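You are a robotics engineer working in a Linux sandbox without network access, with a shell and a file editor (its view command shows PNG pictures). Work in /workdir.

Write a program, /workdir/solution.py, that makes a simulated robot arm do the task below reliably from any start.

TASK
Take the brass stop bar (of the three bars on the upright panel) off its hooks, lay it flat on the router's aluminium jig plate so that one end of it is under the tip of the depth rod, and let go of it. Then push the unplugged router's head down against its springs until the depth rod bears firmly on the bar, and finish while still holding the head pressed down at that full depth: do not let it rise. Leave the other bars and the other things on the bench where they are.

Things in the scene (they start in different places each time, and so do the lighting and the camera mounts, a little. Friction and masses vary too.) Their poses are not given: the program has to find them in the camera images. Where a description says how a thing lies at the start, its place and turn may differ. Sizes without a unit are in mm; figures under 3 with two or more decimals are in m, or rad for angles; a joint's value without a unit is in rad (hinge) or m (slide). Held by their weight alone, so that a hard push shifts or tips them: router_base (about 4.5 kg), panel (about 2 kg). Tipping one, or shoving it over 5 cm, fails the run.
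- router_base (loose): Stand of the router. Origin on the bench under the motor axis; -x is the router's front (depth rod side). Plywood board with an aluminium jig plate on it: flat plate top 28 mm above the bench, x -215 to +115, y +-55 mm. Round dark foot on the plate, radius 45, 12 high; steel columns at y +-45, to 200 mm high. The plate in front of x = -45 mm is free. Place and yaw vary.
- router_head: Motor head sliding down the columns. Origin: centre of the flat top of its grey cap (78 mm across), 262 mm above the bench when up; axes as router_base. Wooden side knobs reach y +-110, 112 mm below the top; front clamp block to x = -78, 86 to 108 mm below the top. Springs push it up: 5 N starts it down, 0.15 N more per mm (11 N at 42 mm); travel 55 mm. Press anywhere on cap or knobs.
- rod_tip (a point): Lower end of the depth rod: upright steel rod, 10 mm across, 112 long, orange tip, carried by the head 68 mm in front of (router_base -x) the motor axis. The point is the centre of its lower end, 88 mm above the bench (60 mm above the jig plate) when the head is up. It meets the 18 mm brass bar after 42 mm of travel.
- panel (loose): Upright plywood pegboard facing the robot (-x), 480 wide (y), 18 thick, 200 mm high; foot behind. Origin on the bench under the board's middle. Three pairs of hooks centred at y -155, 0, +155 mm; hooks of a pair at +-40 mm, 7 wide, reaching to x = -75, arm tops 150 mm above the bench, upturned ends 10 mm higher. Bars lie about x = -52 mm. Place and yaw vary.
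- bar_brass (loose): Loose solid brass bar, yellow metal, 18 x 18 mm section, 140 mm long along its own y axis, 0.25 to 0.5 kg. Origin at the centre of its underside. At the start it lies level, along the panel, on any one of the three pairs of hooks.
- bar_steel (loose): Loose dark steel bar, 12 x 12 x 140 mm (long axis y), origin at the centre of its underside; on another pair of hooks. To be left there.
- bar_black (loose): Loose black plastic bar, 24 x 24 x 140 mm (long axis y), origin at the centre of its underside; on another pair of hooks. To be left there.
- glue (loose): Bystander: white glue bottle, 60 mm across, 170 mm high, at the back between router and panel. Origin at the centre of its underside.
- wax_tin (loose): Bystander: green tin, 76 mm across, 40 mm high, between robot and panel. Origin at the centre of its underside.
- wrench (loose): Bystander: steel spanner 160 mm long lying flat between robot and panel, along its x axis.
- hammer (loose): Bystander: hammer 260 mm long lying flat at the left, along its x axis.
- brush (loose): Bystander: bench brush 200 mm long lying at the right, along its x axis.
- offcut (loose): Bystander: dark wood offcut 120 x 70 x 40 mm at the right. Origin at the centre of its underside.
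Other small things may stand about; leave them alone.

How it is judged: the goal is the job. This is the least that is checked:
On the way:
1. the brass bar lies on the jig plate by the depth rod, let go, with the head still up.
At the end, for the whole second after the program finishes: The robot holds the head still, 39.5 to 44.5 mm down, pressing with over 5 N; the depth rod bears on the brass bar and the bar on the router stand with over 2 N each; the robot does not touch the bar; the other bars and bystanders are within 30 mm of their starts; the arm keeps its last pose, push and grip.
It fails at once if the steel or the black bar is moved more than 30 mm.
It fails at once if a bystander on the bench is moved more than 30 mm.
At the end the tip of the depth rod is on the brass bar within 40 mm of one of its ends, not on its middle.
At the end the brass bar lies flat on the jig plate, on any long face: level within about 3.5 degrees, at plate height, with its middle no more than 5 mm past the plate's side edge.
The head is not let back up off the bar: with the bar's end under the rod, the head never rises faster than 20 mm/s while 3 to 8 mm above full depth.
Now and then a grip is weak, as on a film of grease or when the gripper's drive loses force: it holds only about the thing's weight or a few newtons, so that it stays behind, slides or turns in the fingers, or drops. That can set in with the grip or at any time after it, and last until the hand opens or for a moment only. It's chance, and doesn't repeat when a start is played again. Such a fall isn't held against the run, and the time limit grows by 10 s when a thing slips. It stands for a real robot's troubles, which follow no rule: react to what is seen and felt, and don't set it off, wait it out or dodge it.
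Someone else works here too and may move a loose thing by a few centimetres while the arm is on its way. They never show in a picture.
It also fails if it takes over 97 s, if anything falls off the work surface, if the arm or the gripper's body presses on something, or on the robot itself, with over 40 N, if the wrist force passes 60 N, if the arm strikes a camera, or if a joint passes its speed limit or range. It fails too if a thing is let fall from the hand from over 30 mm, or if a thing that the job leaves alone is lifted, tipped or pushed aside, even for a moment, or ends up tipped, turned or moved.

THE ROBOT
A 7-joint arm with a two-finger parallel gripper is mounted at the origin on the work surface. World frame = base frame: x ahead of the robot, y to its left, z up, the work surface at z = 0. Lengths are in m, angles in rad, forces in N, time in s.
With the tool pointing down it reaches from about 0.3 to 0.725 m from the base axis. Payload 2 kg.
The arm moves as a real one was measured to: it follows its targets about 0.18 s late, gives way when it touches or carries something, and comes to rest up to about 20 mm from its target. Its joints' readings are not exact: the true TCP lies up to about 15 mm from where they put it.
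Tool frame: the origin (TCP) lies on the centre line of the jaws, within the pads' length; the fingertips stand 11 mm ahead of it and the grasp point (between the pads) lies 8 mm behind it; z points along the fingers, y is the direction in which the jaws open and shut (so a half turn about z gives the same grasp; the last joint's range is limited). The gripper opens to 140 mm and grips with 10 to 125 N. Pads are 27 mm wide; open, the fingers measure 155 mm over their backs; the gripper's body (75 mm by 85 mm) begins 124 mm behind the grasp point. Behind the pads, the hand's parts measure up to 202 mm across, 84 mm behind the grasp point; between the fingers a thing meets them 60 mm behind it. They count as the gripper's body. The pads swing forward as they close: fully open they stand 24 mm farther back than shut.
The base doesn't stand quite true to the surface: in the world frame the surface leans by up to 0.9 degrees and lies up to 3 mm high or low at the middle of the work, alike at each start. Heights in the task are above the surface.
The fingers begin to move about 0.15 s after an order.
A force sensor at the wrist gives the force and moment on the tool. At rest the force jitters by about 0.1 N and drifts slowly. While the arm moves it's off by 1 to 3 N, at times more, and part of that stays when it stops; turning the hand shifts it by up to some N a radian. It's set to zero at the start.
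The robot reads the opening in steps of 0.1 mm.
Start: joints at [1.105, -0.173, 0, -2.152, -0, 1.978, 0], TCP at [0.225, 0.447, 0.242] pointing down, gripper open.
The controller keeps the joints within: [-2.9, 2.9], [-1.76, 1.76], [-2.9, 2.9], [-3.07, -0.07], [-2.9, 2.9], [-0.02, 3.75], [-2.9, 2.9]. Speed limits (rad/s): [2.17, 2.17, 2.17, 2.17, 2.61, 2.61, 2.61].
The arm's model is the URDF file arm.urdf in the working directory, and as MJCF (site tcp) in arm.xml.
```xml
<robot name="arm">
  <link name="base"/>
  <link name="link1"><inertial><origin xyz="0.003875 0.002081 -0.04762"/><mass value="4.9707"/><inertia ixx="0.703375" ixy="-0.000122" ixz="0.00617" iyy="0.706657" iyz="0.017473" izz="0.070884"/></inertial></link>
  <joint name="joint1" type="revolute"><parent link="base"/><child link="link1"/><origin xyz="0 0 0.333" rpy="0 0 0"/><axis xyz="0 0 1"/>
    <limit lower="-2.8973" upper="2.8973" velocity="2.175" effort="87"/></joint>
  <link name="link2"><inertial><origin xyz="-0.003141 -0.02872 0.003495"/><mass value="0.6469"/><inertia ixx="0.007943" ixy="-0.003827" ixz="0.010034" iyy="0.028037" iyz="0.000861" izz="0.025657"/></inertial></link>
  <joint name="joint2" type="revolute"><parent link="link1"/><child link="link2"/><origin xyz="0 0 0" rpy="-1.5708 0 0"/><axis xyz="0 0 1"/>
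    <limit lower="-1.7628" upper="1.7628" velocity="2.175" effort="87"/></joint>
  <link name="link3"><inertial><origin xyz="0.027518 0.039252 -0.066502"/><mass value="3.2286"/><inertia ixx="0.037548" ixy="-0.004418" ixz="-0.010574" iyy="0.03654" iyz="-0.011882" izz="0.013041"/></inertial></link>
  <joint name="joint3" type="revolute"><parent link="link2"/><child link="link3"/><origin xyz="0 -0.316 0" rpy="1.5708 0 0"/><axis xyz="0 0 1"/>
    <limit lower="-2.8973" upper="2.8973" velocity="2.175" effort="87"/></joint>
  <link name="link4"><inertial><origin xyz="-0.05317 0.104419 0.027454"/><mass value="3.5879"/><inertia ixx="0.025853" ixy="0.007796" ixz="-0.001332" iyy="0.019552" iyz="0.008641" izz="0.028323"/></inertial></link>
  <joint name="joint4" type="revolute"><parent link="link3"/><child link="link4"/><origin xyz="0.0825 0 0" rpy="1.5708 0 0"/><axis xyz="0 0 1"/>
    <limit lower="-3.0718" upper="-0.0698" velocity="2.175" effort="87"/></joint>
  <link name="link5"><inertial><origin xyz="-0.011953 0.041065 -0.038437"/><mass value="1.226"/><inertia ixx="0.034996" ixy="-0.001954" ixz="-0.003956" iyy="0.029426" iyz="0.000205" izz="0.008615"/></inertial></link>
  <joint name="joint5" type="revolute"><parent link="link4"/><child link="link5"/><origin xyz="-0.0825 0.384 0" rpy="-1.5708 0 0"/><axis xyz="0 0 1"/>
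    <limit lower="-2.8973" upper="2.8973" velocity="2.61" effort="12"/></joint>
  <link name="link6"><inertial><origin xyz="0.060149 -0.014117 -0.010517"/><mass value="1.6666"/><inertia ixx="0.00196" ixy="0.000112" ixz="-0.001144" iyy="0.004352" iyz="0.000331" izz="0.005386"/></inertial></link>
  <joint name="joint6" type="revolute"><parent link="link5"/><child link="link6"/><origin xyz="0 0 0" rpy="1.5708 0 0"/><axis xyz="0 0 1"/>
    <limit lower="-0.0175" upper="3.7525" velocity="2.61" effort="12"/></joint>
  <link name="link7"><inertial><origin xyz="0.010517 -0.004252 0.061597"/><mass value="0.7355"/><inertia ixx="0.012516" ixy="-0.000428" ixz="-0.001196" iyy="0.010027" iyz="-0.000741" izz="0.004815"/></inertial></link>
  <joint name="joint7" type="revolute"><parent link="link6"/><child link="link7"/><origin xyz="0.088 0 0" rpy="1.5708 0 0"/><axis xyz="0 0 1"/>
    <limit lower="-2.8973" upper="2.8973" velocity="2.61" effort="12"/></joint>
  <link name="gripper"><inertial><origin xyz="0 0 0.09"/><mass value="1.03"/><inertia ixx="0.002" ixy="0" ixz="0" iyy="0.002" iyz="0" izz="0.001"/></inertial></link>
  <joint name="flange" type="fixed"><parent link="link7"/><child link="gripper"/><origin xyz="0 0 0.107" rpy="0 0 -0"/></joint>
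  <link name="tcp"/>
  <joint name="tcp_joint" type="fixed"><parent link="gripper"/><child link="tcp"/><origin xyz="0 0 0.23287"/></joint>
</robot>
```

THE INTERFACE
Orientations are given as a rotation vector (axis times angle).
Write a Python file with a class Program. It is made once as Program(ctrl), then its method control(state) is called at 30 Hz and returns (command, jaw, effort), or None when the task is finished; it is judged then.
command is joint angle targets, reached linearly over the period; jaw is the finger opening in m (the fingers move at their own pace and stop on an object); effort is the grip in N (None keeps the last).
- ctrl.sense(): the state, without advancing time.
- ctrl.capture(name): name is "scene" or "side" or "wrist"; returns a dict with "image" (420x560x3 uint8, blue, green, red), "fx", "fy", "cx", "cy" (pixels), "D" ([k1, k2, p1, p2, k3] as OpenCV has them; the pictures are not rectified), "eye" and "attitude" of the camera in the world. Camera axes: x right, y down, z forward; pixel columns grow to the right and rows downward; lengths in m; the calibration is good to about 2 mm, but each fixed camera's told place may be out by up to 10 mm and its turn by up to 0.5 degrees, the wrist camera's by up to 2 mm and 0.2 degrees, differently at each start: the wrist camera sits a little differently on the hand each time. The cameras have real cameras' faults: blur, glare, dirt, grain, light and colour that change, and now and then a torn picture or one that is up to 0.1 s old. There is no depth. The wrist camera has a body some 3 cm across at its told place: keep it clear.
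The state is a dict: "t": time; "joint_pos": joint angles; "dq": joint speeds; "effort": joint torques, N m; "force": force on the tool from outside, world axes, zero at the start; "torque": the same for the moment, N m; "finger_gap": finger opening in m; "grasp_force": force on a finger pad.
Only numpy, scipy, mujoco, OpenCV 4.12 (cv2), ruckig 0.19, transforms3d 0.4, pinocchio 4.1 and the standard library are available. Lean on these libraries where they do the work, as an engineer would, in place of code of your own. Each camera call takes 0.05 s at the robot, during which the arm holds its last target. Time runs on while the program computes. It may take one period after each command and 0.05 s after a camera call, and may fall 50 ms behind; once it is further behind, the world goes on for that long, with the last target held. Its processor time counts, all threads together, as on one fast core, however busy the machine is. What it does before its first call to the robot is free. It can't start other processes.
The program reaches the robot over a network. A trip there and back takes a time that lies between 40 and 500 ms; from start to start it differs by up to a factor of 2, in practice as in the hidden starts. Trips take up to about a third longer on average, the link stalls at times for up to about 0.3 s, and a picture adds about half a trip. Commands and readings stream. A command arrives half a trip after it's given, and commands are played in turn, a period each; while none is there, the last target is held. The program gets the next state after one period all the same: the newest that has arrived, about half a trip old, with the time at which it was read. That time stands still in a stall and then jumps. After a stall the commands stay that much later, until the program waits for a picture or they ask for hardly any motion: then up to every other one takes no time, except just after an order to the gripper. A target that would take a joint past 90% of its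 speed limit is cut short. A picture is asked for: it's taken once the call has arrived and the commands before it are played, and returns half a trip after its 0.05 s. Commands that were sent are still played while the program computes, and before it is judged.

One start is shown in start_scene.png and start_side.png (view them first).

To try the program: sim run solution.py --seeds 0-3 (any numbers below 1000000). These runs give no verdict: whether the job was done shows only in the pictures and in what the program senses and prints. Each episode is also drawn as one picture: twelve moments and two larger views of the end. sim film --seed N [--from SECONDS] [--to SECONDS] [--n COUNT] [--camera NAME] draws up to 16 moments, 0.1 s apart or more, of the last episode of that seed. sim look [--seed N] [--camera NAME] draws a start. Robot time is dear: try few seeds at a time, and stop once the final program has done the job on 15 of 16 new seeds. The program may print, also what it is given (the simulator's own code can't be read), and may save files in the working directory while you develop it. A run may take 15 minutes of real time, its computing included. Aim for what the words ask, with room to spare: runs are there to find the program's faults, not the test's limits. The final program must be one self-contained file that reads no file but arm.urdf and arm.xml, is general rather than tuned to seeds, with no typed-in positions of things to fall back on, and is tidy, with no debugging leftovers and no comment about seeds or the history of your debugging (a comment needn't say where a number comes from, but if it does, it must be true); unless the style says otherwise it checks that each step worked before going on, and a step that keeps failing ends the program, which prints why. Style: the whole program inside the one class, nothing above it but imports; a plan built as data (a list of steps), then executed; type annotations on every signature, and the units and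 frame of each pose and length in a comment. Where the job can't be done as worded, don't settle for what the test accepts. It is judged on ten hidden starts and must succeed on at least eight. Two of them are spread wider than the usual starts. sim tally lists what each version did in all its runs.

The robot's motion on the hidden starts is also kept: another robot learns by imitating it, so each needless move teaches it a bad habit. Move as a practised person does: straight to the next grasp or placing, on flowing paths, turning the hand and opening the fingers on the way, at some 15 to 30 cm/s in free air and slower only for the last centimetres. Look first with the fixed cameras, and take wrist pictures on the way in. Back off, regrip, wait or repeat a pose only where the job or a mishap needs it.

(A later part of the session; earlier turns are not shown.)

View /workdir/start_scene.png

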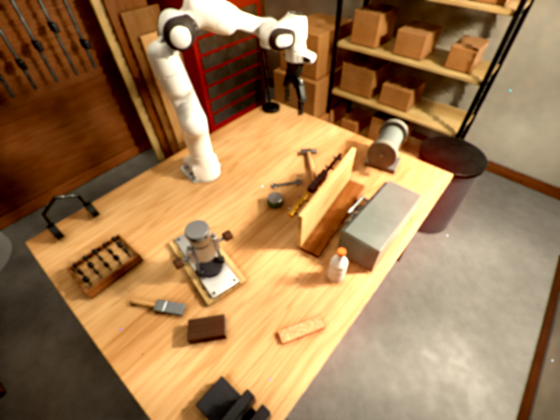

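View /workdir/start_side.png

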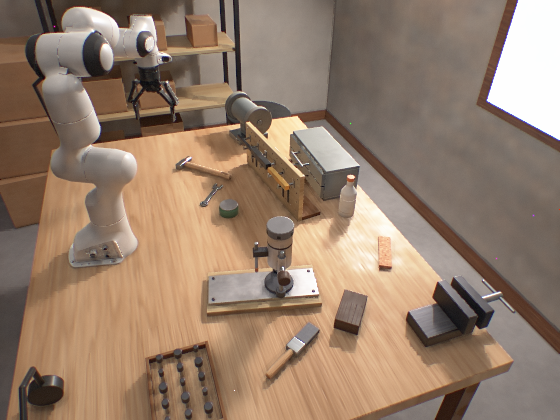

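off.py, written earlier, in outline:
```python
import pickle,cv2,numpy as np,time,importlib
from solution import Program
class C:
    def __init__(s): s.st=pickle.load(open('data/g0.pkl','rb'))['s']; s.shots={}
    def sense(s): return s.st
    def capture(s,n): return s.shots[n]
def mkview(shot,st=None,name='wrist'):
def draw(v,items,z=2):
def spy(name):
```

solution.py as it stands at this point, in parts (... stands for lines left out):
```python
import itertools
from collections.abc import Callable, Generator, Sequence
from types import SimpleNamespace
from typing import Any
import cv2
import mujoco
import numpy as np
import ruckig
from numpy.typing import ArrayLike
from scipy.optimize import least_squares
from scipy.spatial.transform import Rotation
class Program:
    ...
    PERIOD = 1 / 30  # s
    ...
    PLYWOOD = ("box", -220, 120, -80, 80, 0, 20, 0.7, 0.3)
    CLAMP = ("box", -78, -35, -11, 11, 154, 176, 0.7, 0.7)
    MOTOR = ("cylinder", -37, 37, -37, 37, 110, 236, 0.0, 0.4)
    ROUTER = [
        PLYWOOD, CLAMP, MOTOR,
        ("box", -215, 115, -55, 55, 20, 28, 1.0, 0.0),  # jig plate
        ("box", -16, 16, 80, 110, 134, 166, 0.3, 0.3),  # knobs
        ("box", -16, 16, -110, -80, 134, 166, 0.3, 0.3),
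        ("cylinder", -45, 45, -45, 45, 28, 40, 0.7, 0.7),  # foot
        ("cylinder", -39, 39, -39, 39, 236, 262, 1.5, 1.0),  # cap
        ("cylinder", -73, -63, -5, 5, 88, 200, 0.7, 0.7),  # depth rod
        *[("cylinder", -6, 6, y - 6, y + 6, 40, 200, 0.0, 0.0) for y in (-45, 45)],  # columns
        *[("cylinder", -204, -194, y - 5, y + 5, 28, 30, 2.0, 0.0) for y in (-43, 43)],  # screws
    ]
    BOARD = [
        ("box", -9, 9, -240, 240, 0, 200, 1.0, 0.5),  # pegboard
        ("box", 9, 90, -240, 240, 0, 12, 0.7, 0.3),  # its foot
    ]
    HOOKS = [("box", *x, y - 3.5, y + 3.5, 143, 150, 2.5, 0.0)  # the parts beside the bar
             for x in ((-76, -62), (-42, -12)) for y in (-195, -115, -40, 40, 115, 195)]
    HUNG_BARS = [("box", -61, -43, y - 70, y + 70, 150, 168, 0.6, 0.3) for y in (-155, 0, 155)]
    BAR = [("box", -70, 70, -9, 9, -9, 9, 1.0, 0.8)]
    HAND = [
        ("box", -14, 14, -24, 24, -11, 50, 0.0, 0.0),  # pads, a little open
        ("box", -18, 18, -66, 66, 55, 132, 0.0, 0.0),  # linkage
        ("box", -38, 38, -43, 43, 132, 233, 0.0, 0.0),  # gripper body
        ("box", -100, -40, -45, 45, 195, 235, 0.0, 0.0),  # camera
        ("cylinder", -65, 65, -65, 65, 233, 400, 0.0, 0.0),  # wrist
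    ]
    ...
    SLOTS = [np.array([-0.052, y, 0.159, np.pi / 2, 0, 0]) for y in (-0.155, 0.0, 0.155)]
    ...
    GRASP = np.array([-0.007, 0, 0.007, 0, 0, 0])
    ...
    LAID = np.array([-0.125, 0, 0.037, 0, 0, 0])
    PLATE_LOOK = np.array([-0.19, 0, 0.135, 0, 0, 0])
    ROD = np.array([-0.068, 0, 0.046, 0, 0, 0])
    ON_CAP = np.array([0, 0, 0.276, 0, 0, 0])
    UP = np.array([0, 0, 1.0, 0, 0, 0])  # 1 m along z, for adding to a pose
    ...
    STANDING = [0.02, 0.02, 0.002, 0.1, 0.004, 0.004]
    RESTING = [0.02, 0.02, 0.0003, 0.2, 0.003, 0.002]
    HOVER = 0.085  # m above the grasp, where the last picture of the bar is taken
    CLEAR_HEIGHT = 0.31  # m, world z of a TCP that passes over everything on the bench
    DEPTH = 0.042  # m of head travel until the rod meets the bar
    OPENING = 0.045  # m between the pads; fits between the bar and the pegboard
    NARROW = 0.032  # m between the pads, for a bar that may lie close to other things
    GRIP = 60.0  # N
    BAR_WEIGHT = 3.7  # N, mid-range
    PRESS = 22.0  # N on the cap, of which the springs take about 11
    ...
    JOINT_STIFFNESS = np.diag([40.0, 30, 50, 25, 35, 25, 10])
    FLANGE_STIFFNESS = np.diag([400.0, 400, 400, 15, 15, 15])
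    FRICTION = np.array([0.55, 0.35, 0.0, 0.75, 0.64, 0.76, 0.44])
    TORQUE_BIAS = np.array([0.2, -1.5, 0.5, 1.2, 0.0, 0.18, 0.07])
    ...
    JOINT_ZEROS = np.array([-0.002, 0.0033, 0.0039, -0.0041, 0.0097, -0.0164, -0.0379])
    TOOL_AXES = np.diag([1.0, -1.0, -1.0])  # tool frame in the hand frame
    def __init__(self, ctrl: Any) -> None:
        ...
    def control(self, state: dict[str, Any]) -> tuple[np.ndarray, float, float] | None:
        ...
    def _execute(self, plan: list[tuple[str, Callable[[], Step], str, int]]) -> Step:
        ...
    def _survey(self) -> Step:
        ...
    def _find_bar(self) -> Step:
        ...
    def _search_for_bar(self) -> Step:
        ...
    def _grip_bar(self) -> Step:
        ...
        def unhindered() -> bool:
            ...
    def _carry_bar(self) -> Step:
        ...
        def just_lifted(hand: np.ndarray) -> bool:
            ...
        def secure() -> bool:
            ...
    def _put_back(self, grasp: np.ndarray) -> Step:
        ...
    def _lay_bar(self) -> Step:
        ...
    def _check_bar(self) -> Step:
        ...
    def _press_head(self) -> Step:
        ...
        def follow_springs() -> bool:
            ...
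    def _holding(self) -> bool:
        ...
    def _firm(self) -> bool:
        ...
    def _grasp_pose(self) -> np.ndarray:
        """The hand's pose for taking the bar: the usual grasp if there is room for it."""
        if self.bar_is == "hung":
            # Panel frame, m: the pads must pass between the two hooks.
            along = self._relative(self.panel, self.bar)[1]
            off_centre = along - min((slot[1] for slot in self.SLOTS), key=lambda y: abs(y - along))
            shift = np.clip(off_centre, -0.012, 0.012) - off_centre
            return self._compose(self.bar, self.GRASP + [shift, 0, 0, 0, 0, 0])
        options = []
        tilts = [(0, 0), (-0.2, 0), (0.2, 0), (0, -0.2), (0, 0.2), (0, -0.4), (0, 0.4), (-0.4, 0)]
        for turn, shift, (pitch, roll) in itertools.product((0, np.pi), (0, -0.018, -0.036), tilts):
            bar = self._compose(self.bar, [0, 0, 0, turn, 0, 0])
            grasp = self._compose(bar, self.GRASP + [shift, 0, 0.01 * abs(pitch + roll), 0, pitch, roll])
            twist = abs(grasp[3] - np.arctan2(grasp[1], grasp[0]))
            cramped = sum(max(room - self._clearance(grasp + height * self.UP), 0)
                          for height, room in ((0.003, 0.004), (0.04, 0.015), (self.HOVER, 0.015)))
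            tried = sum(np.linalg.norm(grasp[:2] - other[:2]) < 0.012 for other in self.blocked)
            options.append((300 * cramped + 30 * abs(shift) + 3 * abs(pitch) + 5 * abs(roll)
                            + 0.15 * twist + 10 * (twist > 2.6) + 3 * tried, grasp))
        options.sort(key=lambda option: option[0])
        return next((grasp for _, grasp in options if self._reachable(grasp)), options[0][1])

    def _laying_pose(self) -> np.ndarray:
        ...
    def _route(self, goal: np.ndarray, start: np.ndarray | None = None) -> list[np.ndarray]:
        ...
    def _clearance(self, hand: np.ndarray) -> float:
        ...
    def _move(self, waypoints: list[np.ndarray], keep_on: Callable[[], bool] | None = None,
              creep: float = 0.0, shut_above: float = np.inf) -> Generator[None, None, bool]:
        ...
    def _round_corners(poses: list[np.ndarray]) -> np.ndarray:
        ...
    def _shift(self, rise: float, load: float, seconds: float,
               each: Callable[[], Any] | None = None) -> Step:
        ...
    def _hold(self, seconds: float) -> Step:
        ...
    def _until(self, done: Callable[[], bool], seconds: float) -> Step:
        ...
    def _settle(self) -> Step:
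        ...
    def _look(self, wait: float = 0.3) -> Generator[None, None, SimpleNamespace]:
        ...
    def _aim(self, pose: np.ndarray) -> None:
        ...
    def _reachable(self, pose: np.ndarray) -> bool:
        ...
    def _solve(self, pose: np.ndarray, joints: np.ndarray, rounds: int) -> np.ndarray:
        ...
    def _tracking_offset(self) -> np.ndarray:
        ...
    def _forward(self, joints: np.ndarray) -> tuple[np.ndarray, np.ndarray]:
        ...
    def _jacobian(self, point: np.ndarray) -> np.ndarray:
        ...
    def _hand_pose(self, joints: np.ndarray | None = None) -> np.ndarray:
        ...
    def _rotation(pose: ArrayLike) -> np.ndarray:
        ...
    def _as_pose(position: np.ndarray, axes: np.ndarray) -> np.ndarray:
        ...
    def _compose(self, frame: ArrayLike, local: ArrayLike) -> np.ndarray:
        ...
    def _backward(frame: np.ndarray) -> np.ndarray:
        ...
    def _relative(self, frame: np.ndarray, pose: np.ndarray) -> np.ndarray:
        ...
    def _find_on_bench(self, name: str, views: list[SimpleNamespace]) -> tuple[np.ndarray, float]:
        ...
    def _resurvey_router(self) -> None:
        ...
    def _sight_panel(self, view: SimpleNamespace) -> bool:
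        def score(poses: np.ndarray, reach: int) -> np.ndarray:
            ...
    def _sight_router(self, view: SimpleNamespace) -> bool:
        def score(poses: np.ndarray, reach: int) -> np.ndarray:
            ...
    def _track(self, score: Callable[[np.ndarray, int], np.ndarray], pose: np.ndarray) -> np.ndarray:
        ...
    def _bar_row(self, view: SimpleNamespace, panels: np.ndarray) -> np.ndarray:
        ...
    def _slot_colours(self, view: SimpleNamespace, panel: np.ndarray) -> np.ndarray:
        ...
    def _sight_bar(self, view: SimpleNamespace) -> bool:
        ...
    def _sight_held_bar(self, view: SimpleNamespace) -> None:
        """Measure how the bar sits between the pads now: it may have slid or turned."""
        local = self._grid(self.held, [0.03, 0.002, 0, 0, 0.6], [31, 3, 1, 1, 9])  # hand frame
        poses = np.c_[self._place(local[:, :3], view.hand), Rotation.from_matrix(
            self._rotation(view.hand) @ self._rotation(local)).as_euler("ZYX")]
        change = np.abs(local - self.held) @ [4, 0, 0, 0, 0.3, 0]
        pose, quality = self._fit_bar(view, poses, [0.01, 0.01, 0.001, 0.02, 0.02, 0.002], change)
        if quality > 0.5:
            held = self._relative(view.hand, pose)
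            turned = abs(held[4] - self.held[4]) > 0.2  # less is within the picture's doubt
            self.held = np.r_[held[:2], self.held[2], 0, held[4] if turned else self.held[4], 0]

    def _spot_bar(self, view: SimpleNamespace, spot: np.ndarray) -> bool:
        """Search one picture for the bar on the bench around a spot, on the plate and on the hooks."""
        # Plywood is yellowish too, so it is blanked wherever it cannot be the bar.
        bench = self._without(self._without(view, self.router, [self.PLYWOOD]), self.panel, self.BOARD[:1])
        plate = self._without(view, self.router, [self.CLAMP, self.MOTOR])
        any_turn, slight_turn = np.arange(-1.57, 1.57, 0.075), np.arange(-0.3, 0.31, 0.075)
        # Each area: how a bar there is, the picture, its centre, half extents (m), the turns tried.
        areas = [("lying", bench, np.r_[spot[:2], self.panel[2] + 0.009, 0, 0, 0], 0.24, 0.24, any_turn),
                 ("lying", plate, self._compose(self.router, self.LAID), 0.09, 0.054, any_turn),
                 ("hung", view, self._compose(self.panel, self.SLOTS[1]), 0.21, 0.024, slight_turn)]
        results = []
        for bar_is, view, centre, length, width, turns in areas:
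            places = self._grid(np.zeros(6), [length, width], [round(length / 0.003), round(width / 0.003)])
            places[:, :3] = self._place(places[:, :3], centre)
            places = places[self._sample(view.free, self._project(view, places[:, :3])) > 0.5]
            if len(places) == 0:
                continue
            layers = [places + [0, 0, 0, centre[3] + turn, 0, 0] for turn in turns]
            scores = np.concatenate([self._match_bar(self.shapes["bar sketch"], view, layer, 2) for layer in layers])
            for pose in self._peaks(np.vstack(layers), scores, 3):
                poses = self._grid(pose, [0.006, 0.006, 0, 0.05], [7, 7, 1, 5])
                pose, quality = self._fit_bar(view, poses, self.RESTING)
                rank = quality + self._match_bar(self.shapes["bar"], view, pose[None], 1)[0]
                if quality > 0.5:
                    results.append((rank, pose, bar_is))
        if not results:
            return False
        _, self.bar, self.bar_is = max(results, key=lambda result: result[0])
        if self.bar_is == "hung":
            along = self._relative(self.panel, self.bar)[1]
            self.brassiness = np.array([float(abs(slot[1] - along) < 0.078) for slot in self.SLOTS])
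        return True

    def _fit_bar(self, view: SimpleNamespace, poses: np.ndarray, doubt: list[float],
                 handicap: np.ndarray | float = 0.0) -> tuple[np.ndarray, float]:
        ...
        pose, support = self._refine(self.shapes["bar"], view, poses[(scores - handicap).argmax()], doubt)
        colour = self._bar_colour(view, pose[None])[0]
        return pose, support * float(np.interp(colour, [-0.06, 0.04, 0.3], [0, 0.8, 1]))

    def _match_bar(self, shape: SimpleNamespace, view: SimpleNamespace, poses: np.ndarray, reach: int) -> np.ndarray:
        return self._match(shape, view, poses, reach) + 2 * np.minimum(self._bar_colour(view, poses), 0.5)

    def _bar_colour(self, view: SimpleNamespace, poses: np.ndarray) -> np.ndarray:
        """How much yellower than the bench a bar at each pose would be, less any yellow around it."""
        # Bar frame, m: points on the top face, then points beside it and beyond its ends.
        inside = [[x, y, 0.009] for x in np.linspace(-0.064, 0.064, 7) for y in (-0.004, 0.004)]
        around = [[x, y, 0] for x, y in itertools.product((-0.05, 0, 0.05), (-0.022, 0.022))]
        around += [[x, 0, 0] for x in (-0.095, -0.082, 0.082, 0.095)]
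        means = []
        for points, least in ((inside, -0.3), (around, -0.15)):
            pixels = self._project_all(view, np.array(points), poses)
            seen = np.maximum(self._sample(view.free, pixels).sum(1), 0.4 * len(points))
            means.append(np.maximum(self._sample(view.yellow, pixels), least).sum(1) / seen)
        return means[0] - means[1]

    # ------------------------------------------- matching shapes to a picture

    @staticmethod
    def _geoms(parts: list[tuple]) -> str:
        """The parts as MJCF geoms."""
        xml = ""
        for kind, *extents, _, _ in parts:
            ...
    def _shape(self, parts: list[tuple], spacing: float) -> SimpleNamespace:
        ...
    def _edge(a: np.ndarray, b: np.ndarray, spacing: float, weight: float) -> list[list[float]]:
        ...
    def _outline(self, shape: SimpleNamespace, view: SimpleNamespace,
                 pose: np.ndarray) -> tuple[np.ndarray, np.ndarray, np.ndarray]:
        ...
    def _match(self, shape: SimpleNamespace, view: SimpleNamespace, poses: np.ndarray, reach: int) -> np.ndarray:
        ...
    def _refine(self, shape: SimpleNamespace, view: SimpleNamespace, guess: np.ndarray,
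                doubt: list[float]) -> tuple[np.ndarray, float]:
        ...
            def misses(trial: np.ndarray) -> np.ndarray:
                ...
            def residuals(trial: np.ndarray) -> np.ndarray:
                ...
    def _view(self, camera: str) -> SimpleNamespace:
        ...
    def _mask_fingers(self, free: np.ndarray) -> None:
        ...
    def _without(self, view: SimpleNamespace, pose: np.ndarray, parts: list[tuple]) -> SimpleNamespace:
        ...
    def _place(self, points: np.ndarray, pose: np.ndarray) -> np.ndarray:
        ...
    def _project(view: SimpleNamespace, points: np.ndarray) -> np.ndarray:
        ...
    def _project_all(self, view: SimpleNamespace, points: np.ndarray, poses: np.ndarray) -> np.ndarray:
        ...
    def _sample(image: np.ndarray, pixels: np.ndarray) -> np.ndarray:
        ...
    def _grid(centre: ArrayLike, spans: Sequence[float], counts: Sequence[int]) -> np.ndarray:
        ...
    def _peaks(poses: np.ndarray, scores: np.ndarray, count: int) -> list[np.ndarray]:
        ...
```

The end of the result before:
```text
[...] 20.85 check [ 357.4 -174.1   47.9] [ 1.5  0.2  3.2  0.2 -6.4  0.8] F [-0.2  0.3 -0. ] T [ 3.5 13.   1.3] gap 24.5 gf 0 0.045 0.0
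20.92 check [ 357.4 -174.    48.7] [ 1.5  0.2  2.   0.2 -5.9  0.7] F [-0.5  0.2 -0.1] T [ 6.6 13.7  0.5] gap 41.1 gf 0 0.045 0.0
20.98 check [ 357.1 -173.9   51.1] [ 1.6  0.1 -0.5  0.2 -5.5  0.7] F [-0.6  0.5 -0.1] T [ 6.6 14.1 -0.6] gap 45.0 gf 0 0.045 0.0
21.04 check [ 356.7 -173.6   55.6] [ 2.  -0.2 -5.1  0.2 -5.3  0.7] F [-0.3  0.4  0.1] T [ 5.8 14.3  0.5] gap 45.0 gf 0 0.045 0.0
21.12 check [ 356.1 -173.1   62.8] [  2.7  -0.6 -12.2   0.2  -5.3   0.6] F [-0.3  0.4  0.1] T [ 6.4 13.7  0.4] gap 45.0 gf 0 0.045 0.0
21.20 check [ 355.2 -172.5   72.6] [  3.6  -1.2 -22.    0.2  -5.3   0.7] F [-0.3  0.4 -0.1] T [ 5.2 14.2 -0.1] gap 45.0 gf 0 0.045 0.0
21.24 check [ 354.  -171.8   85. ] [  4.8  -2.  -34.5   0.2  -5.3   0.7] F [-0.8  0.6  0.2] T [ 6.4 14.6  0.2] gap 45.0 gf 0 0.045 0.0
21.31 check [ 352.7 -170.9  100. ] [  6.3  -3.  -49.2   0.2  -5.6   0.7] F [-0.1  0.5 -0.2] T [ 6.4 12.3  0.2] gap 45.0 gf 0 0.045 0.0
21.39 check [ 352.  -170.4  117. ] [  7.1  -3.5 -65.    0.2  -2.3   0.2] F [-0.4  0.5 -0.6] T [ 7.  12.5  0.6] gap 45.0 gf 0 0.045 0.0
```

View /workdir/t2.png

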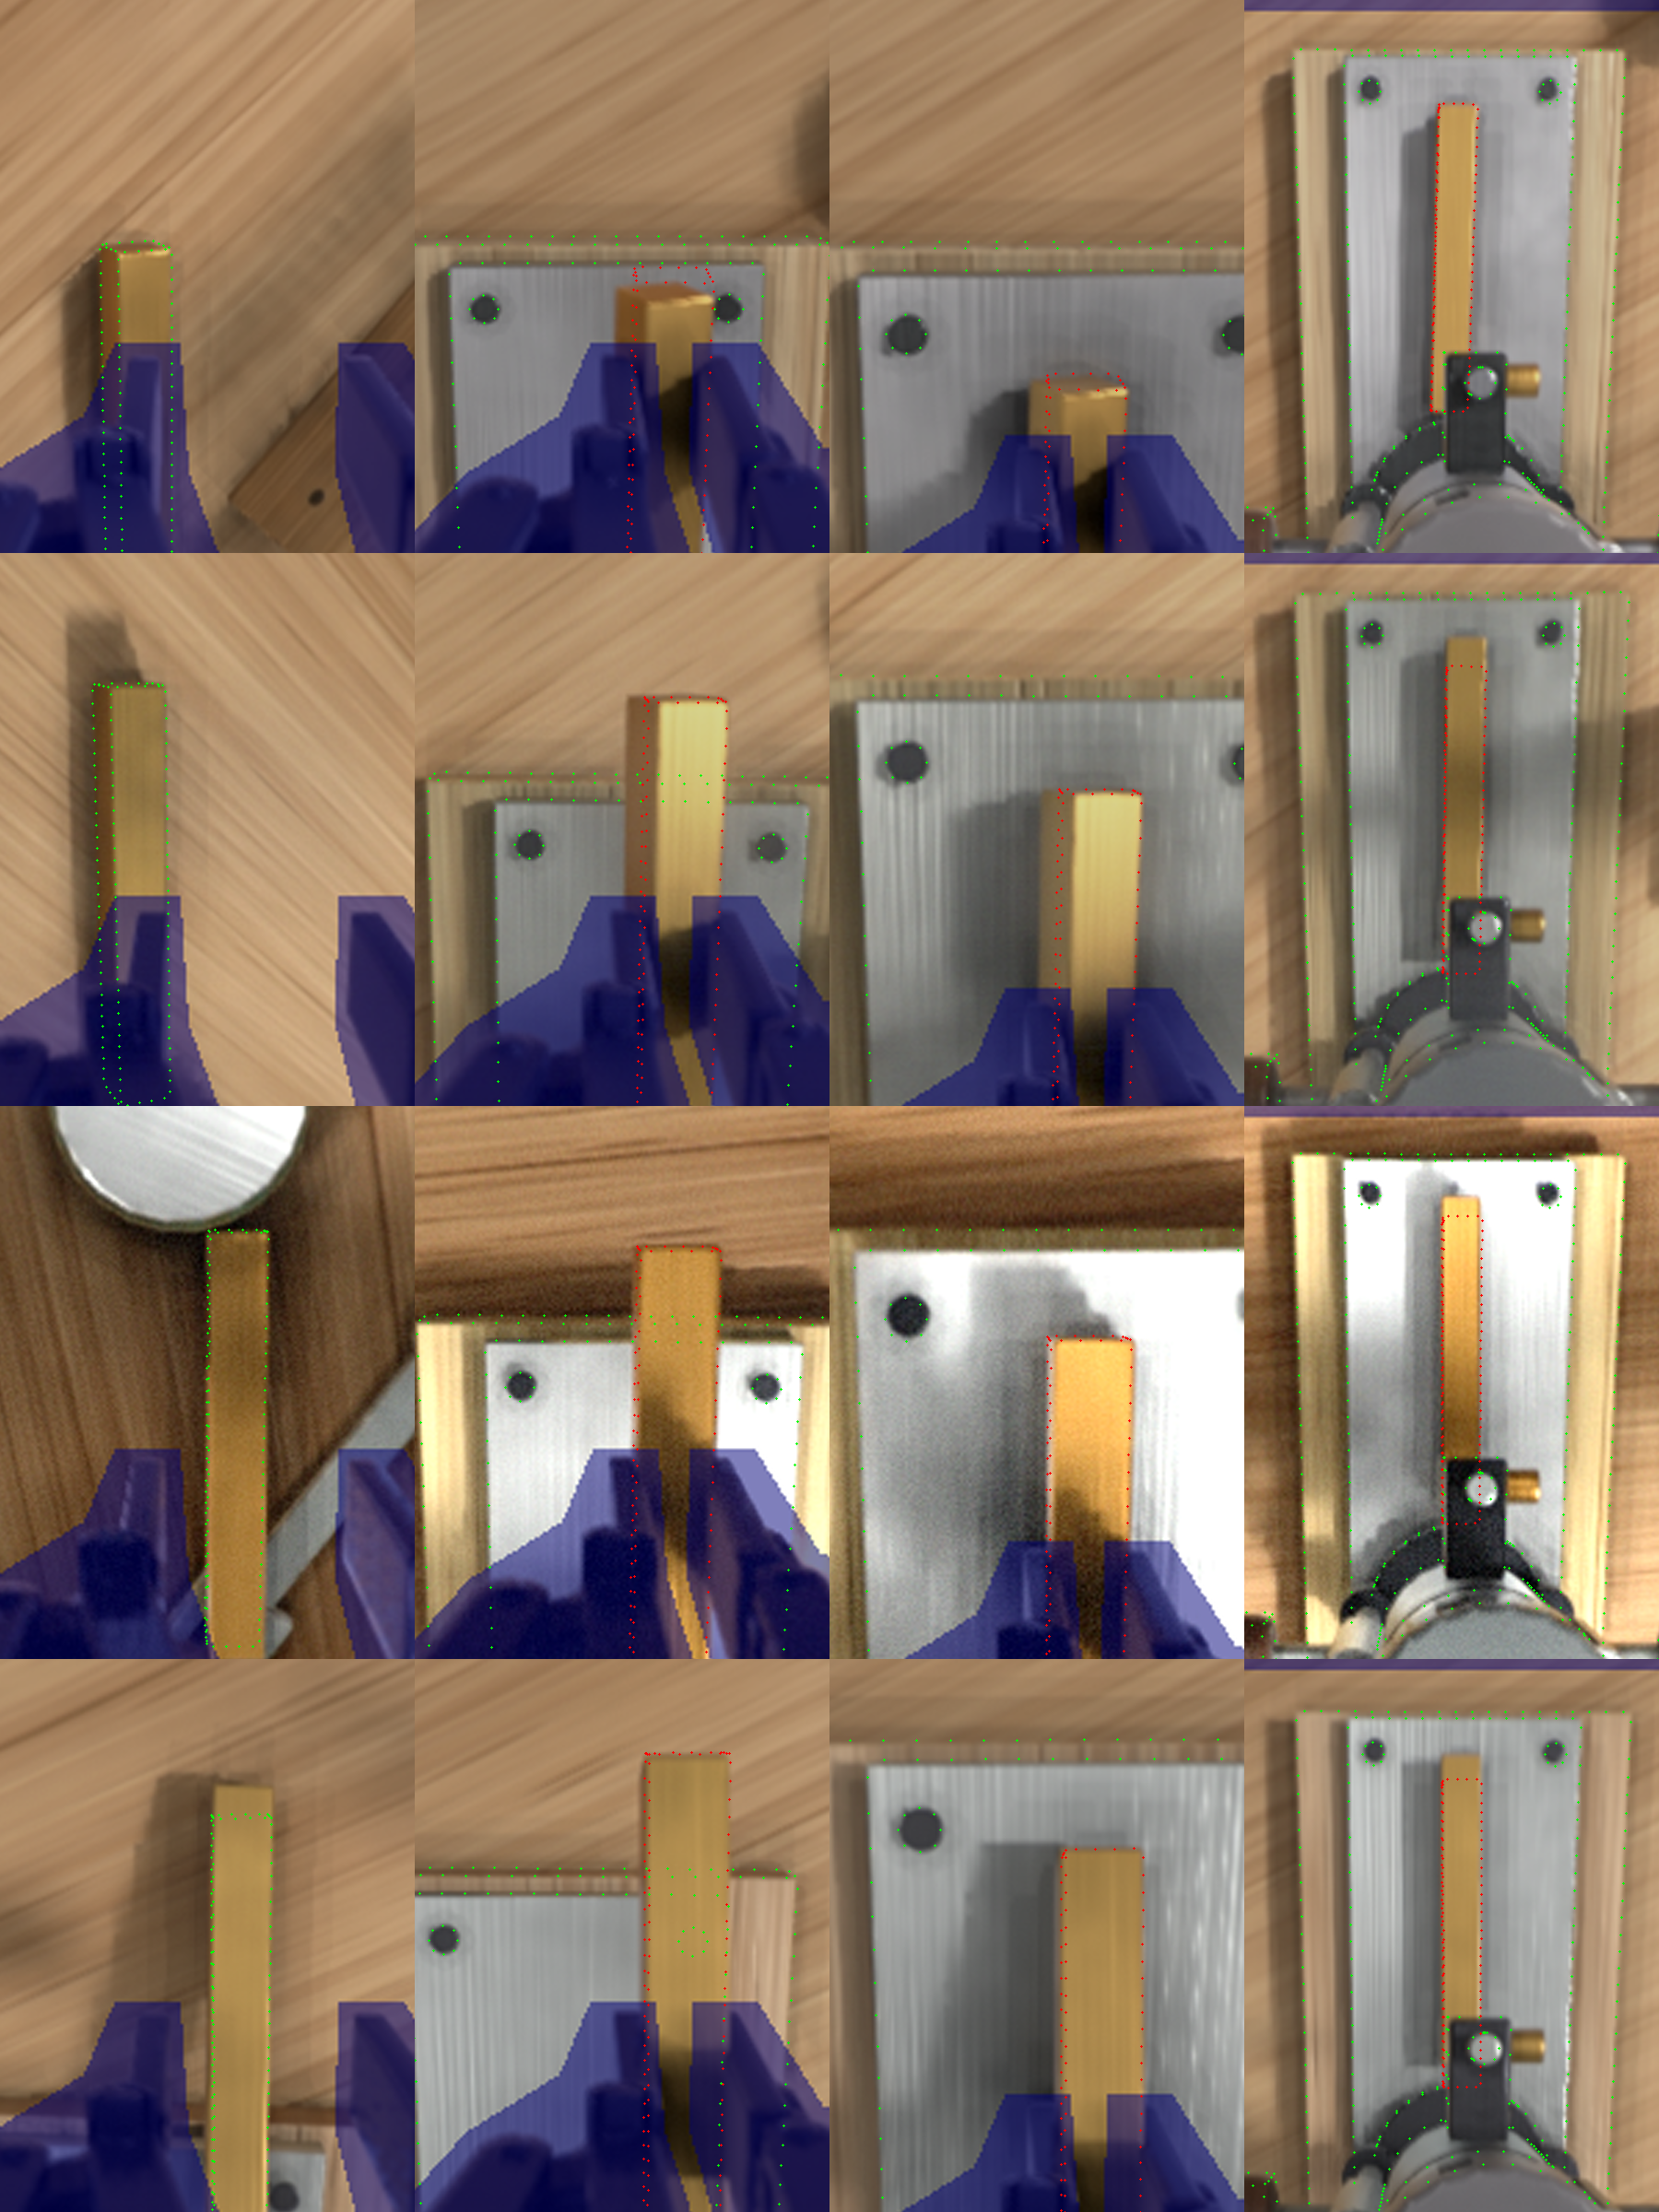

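```bash
cd /workdir; python - <<'E'
exec(open('ed.py').read())
rep('''    BAR = [("box", -70, 70, -9, 9, -9, 9, 1.0, 0.8)]''','''    BAR = [
        ("box", -70, 70, -9, 9, -9, 9, 1.0, 0.8),
        *[("box", x - 0.1, x + 0.1, -9, 9, -9, 9, 1.0, 0.5) for x in (-70, 70)],  # stress its ends
    ]''')
between("    def _bar_colour","    # ------------------------------------------- matching",'''    def _bar_colour(self, view: SimpleNamespace, poses: np.ndarray) -> np.ndarray:
        """How much yellower than its surroundings a bar at each pose would be."""
        # Bar frame, m: points on the top face, beside the bar, and just beyond its ends.
        top = [[x, y, 0.009] for x in np.linspace(-0.066, 0.066, 7) for y in (-0.004, 0.004)]
        beside = [[x, y, 0] for x in (-0.05, 0, 0.05) for y in (-0.02, 0.02)]
        beyond = [[x, 0, 0] for x in (-0.08, -0.076, 0.076, 0.08)]
        contrast = np.zeros(len(poses))
        for points, share, least in ((top, 1.0, -0.3), (beside, -0.6, -0.15), (beyond, -0.4, -0.15)):
            pixels = self._project_all(view, np.array(points), poses)
            seen = np.maximum(self._sample(view.free, pixels).sum(1), 0.4 * len(points))
            contrast += share * np.maximum(self._sample(view.yellow, pixels), least).sum(1) / seen
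        return contrast

''')
rep("2 * np.minimum(self._bar_colour(view, poses), 0.5)","1.5 * self._bar_colour(view, poses)")
rep("[4, 0, 0, 0, 0.3, 0]","[3, 0, 0, 0, 0.6, 0]")
rep("[shift, 0, 0.01 * abs(pitch + roll), 0, pitch, roll]","[shift, 0, 0.001 + 0.018 * abs(pitch + roll), 0, pitch, roll]")
rep("self._compose(self.panel, self.SLOTS[1]), 0.21, 0.024, slight_turn","self._compose(self.panel, self.SLOTS[1]), 0.21, 0.02, slight_turn")
save()
E
cat > replay.py <<'E'
from off import *
import glob,sys
np.set_printoptions(precision=1)
fb=P._fit_bar; last=[]
def g(view,poses,*a):
    r=fb(view,poses,*a); last.append((r,P._bar_colour(view,r[0][None])[0])); return r
P._fit_bar=g; ims=[]
for f in sorted(glob.glob('data/r_*')):
    if sys.argv[1:] and f[7:-4] not in sys.argv[1:]: continue
    d=pickle.load(open(f,'rb'))
    for s in d['shots']:
        if s['name']!='wrist': continue
        for k,x in s['before'].items(): setattr(P,k,x)
        v=mkview(s['shot'],s['st']); last.clear(); step=s['step'][:5]; ref=P.panel; t=time.time()
        if step=='find ' and P.bar_is=='lost': ok=P._spot_bar(v,P.bar); step='spot'; last.sort(key=lambda l:-np.linalg.norm(l[0][0]-P.bar)); extra=sorted([round(l[0][1],2) for l in last if np.linalg.norm((l[0][0]-P.bar)[:2])>.08])[-1:]
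        elif step=='find ':
            extra=''
            if P.bar_is=='hung':
                P._sight_panel(v); col=P._slot_colours(v,P.panel); k=np.argmin([np.linalg.norm((P._compose(P.panel,x)-v.hand)[:2]) for x in P.SLOTS]); P.bar=P._compose(P.panel,P.SLOTS[k]); ref=P.panel; extra=(col*100,round(P.panel[2]*1e3,1))
            P._sight_bar(v)
        elif step in('carry','lay t'):
            if s['st']['finger_gap']<.005: continue
            P._sight_router(v); h=P.held; P._sight_held_bar(v); ref=v.hand if step=='carry' else P.router; extra=(P.held-h)*1e3
        else:
            P._sight_router(v); P.bar=P._compose(P.router,P.LAID); P._sight_bar(P._without(v,P.router,[P.CLAMP,P.MOTOR])); ref=P.router; extra=''
        (p,q),c_=last[-1]; print(f[7:11],step,P._relative(ref,p)*1e3,'q %.2f c %.2f'%(q,c_),extra,'%.2fs'%(time.time()-t))
        u=P._project(v,p[None,:3])[0]*2; im=cv2.copyMakeBorder(draw(v,[('bar',p)]),300,300,300,300,0); x,y=np.clip(u,0,800).astype(int)+300
        im=im[y-220:y+130,x-55:x+55].copy(); cv2.putText(im,f[7:11]+step[:3],(2,15),0,.55,(255,255,255),2); ims.append(im)
ims+=[ims[0]*0]*(-len(ims)%17)
cv2.imwrite('t.png',np.vstack([np.hstack(ims[i:i+17]) for i in range(0,len(ims),17)]))
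E
export OMP_NUM_THREADS=1 OPENBLAS_NUM_THREADS=1; python replay.py
```

View /workdir/t.png

```text
1471 find  [ -52.   154.7  159.  1568.    -0.     0.3] q 0.81 c 0.28 (array([  0. , -10.9,  30. ], dtype=float32), np.float64(-2.7)) 0.21s
1471 carry [-1.1  1.2 -6.1 15.7 99.7  1.1] q 0.75 c 0.36 [-0.8  1.2  0.   0.   0.   0. ] 0.13s
1471 check [-121.9   -1.6   37.    29.8   -0.2    0.2] q 1.00 c 0.42  0.15s
1482 find  [ -52.8    4.9  159.  1570.4    0.2    0.2] q 0.97 c 0.39 (array([-12.6,  30. ,   0. ], dtype=float32), np.float64(-3.2)) 0.17s
1482 carry [  3.4  -0.3  -5.3  -6.3 104.   -0.4] q 0.66 c 0.53 [ 2.3 -0.3  0.   0.   0.   0. ] 0.13s
1482 lay t [-117.3   -0.6   44.5   -5.1   11.8    3. ] q 0.93 c 0.59 [ 0.3 -0.   0.   0.   0.   0. ] 0.13s
1482 check [-116.7    0.1   37.    -0.3   -0.     0.2] q 1.00 c 0.64  0.16s
1483 find  [ -50.1  155.5  159.  1564.3   -0.     0. ] q 0.71 c 0.21 (array([ 0. , -9.4, 25.9], dtype=float32), np.float64(-0.3)) 0.18s
1483 carry [  1.3  -0.6  -5.5   6.5 123.9   0.4] q 0.85 c 0.22 [ 1.4 -0.6  0.   0.   0.   0. ] 0.14s
1483 lay t [-117.8   -2.5   41.    -1.8   13.4    3.7] q 0.86 c 0.35 [-0.1 -0.6  0.   0.   0.   0. ] 0.14s
1483 check [-118.5   -1.7   37.    -2.7    0.1    0.2] q 1.00 c 0.40  0.17s
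1494 find  [ -52.5  156.6  159.  1577.7   -0.2   -0. ] q 0.92 c 0.28 (array([  0. , -13.7,  30. ], dtype=float32), np.float64(-2.8)) 0.19s
1494 spot [-187.3  -21.1    8.7  834.9   -1.1   -1.4] q 0.97 c 0.40 [0.56] 0.60s
1494 find  [-188.3  -22.5    8.7  833.6   -1.    -1.3] q 0.82 c 0.30  0.06s
1494 carry [ 5.1 -0.2 -8.4 -4.7  5.2 -0.1] q 0.82 c 0.27 [ 0.4 -0.2  0.   0.   0.   0. ] 0.15s
1494 lay t [-125.1    0.3   36.     8.2   -2.1    3.4] q 0.80 c 0.39 [-0.8 -0.   0.   0.   0.   0. ] 0.14s
1494 check [-124.5    0.9   37.     4.8   -0.     0.2] q 1.00 c 0.51  0.17s
1543 find  [ -52.5  152.6  159.  1560.8    0.2    0.2] q 0.74 c 0.17 (array([  0. , -16.2,  28.4], dtype=float32), np.float64(-2.5)) 0.18s
1543 spot [  59.9 -436.6    9.1   68.6    0.3   -0.1] q 0.91 c 0.22 [0.33] 0.53s
1543 find  [  61.5 -436.3    9.1   78.1    0.3    0.1] q 0.76 c 0.18  0.06s
1543 carry [-5.7  2.9 -9.1 11.1  1.4  0.1] q 0.84 c 0.23 [-10.6   2.9   0.    0.    0.    0. ] 0.14s
1543 lay t [-124.9    0.1   34.5   20.3    3.3    1.5] q 0.98 c 0.39 [0.4 0.5 0.  0.  0.  0. ] 0.13s
1543 check [-125.    -0.9   37.    12.    -0.     0.2] q 1.00 c 0.40  0.16s
1648 find  [ -36.5   31.2  159.  1566.    -0.    -0. ] q 0.55 c 0.06 (array([ -7.6, -21.2,   0. ], dtype=float32), np.float64(-2.4)) 0.18s
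1648 find  [ -50.7  156.7  158.9 1572.9    0.3   -0. ] q 0.74 c 0.19 (array([ 0. , -8.3, 30. ], dtype=float32), np.float64(-1.4)) 0.19s
1648 carry [ -3.5   0.8  -6.5  10.6 102.2   0.9] q 0.62 c 0.09 [-3.5  0.8  0.   0.   0.   0. ] 0.14s
1648 check [-145.5    2.8   37.    -0.2   -0.     0.2] q 0.94 c 0.26  0.17s
1648 find  [  47.8 -393.    39.     8.5  -19.5  -12.1] q 0.91 c 0.22  0.07s
1648 carry [ -4.1   0.6 -10.2  11.6 110.4   1.2] q 0.50 c 0.12 [-1.   0.6  0.   0.   0.   0. ] 0.14s
1648 check [-128.7   -1.1   37.     0.    -0.     0.2] q 1.00 c 0.36  0.18s
1662 find  [ -53.2  151.8  159.  1568.9   -0.    -0.1] q 0.69 c 0.24 (array([ 0. , -9.4, 30. ], dtype=float32), np.float64(-2.5)) 0.19s
1662 carry [  2.4   0.4  -5.8   0.5 107.5   0.1] q 0.72 c 0.26 [1.9 0.4 0.  0.  0.  0. ] 0.14s
1662 lay t [-119.    -5.6   42.     2.3    8.2    4.4] q 0.79 c 0.34 [ 0.  -0.2  0.   0.   0.   0. ] 0.14s
1662 lay t [-122.2   -0.1   41.9    2.9    6.6    4.5] q 0.81 c 0.33 [ 0.1 -0.   0.   0.   0.   0. ] 0.15s
1662 check [-122.4    0.6   37.     1.7   -0.     0.2] q 1.00 c 0.39  0.17s
1674 find  [ -52.8  143.1  159.  1578.8    0.     0. ] q 0.78 c 0.28 (array([  0. , -14.7,  28.8], dtype=float32), np.float64(-2.6)) 0.19s
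1674 carry [  5.   -1.4  -5.9   9.3 103.9   0.8] q 0.74 c 0.30 [ 4.1 -1.4  0.   0.   0.   0. ] 0.14s
1674 check [-118.7   -2.1   37.    -9.1    0.     0.2] q 1.00 c 0.51  0.16s
1676 find  [ -51.5   -3.   159.  1560.4    0.2    0.1] q 0.89 c 0.26 (array([-5.5, 23.6,  0. ], dtype=float32), np.float64(-1.7)) 0.19s
1676 carry [  2.3   0.3  -6.3   4.6 111.7   0.3] q 0.90 c 0.24 [2.5 0.3 0.  0.  0.  0. ] 0.14s
1676 check [-121.     0.    37.     0.8   -0.     0.2] q 1.00 c 0.30  0.17s
1760 find  [ -52.6   -2.5  159.  1577.9   -0.2    0.1] q 0.83 c 0.20 (array([-9.9, 26.7, -3.3], dtype=float32), np.float64(-2.1)) 0.19s
1760 spot [-145.1 -337.     9.5 1282.6    1.1    3.6] q 0.84 c 0.24 [0.43] 0.51s
1760 find  [-148.2 -336.     9.5 1292.2    1.     3.7] q 0.88 c 0.23  0.06s
1760 carry [  6.2   2.  -13.5  -1.9   5.2  -0. ] q 0.52 c 0.21 [-0.2  2.   0.   0.   0.   0. ] 0.14s
1760 lay t [-122.9    3.4   40.6   -3.6   -9.8    0.8] q 0.54 c 0.34 [-0.1  1.9  0.   0.   0.   0. ] 0.14s
1760 check [-124.2    0.5   37.   -15.4    0.     0.1] q 1.00 c 0.39  0.17s
1801 find  [ -53.2    3.3  159.  1570.1    0.1    0.1] q 0.95 c 0.26 (array([-3.9, 24. ,  0. ], dtype=float32), np.float64(-2.1)) 0.19s
1801 carry [  2.4   0.8  -6.2   8.  109.9   0.8] q 0.87 c 0.17 [0.8 0.8 0.  0.  0.  0. ] 0.14s
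1801 lay t [-113.2   12.2   42.1   17.1   21.1   22.7] q 0.69 c 0.12 [3.2 0.5 0.  0.  0.  0. ] 0.15s
1801 lay t [-114.    -3.9   42.1    1.7   17.9   15.8] q 0.74 c 0.11 [0.  0.4 0.  0.  0.  0. ] 0.14s
1801 lay t [-119.3   -0.7   41.7   -2.9   13.1   12.8] q 0.72 c 0.11 [0.1 0.6 0.  0.  0.  0. ] 0.14s
1801 check [-120.7    0.2   37.    -6.6    0.     0.3] q 1.00 c 0.39  0.18s
1813 find  [ -52.1  156.5  159.  1562.7    0.7   -0.2] q 0.88 c 0.25 (array([ 0. , -7.4, 30. ], dtype=float32), np.float64(-2.4)) 0.19s
1813 carry [ -0.4  -1.   -5.2   0.6 102.8   0.2] q 0.76 c 0.32 [ 0.5 -1.   0.   0.   0.   0. ] 0.14s
1813 lay t [-127.1  -20.4   43.     0.1   12.     7.6] q 0.84 c 0.38 [-0.2 -0.1  0.   0.   0.   0. ] 0.14s
1813 lay t [-120.4    1.    42.6    1.4   11.5    7.7] q 0.86 c 0.38 [-0.1 -0.   0.   0.   0.   0. ] 0.14s
1813 check [-118.5    2.1   37.    -0.    -0.     0.2] q 0.99 c 0.42  0.16s
1829 find  [ -36.3   29.3  159.  1564.3    0.    -0. ] q 0.53 c 0.05 (array([18., -9.,  0.], dtype=float32), np.float64(-2.9)) 0.19s
1829 find  [ -52.1 -155.6  159.  1577.6   -0.2   -0.1] q 0.80 c 0.29 (array([30. , -0.9,  0. ], dtype=float32), np.float64(-2.1)) 0.19s
1829 carry [  3.4  -0.4  -6.9   1.6 115.7   0.2] q 0.94 c 0.23 [ 2.1 -0.4  0.   0.   0.   0. ] 0.14s
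1829 lay t [-115.    -3.6   43.3    6.1   15.1    3.5] q 0.90 c 0.37 [ 2.8 -0.1  0.   0.   0.   0. ] 0.14s
1829 check [-115.8   -2.6   37.     0.8    0.     0.2] q 1.00 c 0.41  0.18s
1845 find  [ -52.8  159.2  158.9 1586.1    0.4    0.1] q 0.85 c 0.17 (array([ 0. , -9.2, 27.9], dtype=float32), np.float64(-3.9)) 0.18s
1845 spot [ -59.7 -251.4    9.  -772.     1.    -0.4] q 0.84 c 0.23 [0.48] 0.51s
1845 find  [ -58.7 -249.8    9.  -761.7    0.9   -0.4] q 0.87 c 0.17  0.06s
1845 carry [ 37.   -0.8 -12.3  -8.6  16.6   0. ] q 0.57 c 0.19 [-4.1 -0.8  0.   0.   0.   0. ] 0.14s
1845 lay t [-118.8   -2.4   42.1    3.3   -7.2    1.7] q 0.66 c 0.22 [ 4.4 -4.   0.   0.   0.   0. ] 0.14s
1845 check [-120.    -2.9   37.   -22.9    0.2    0.1] q 1.00 c 0.40  0.18s
```

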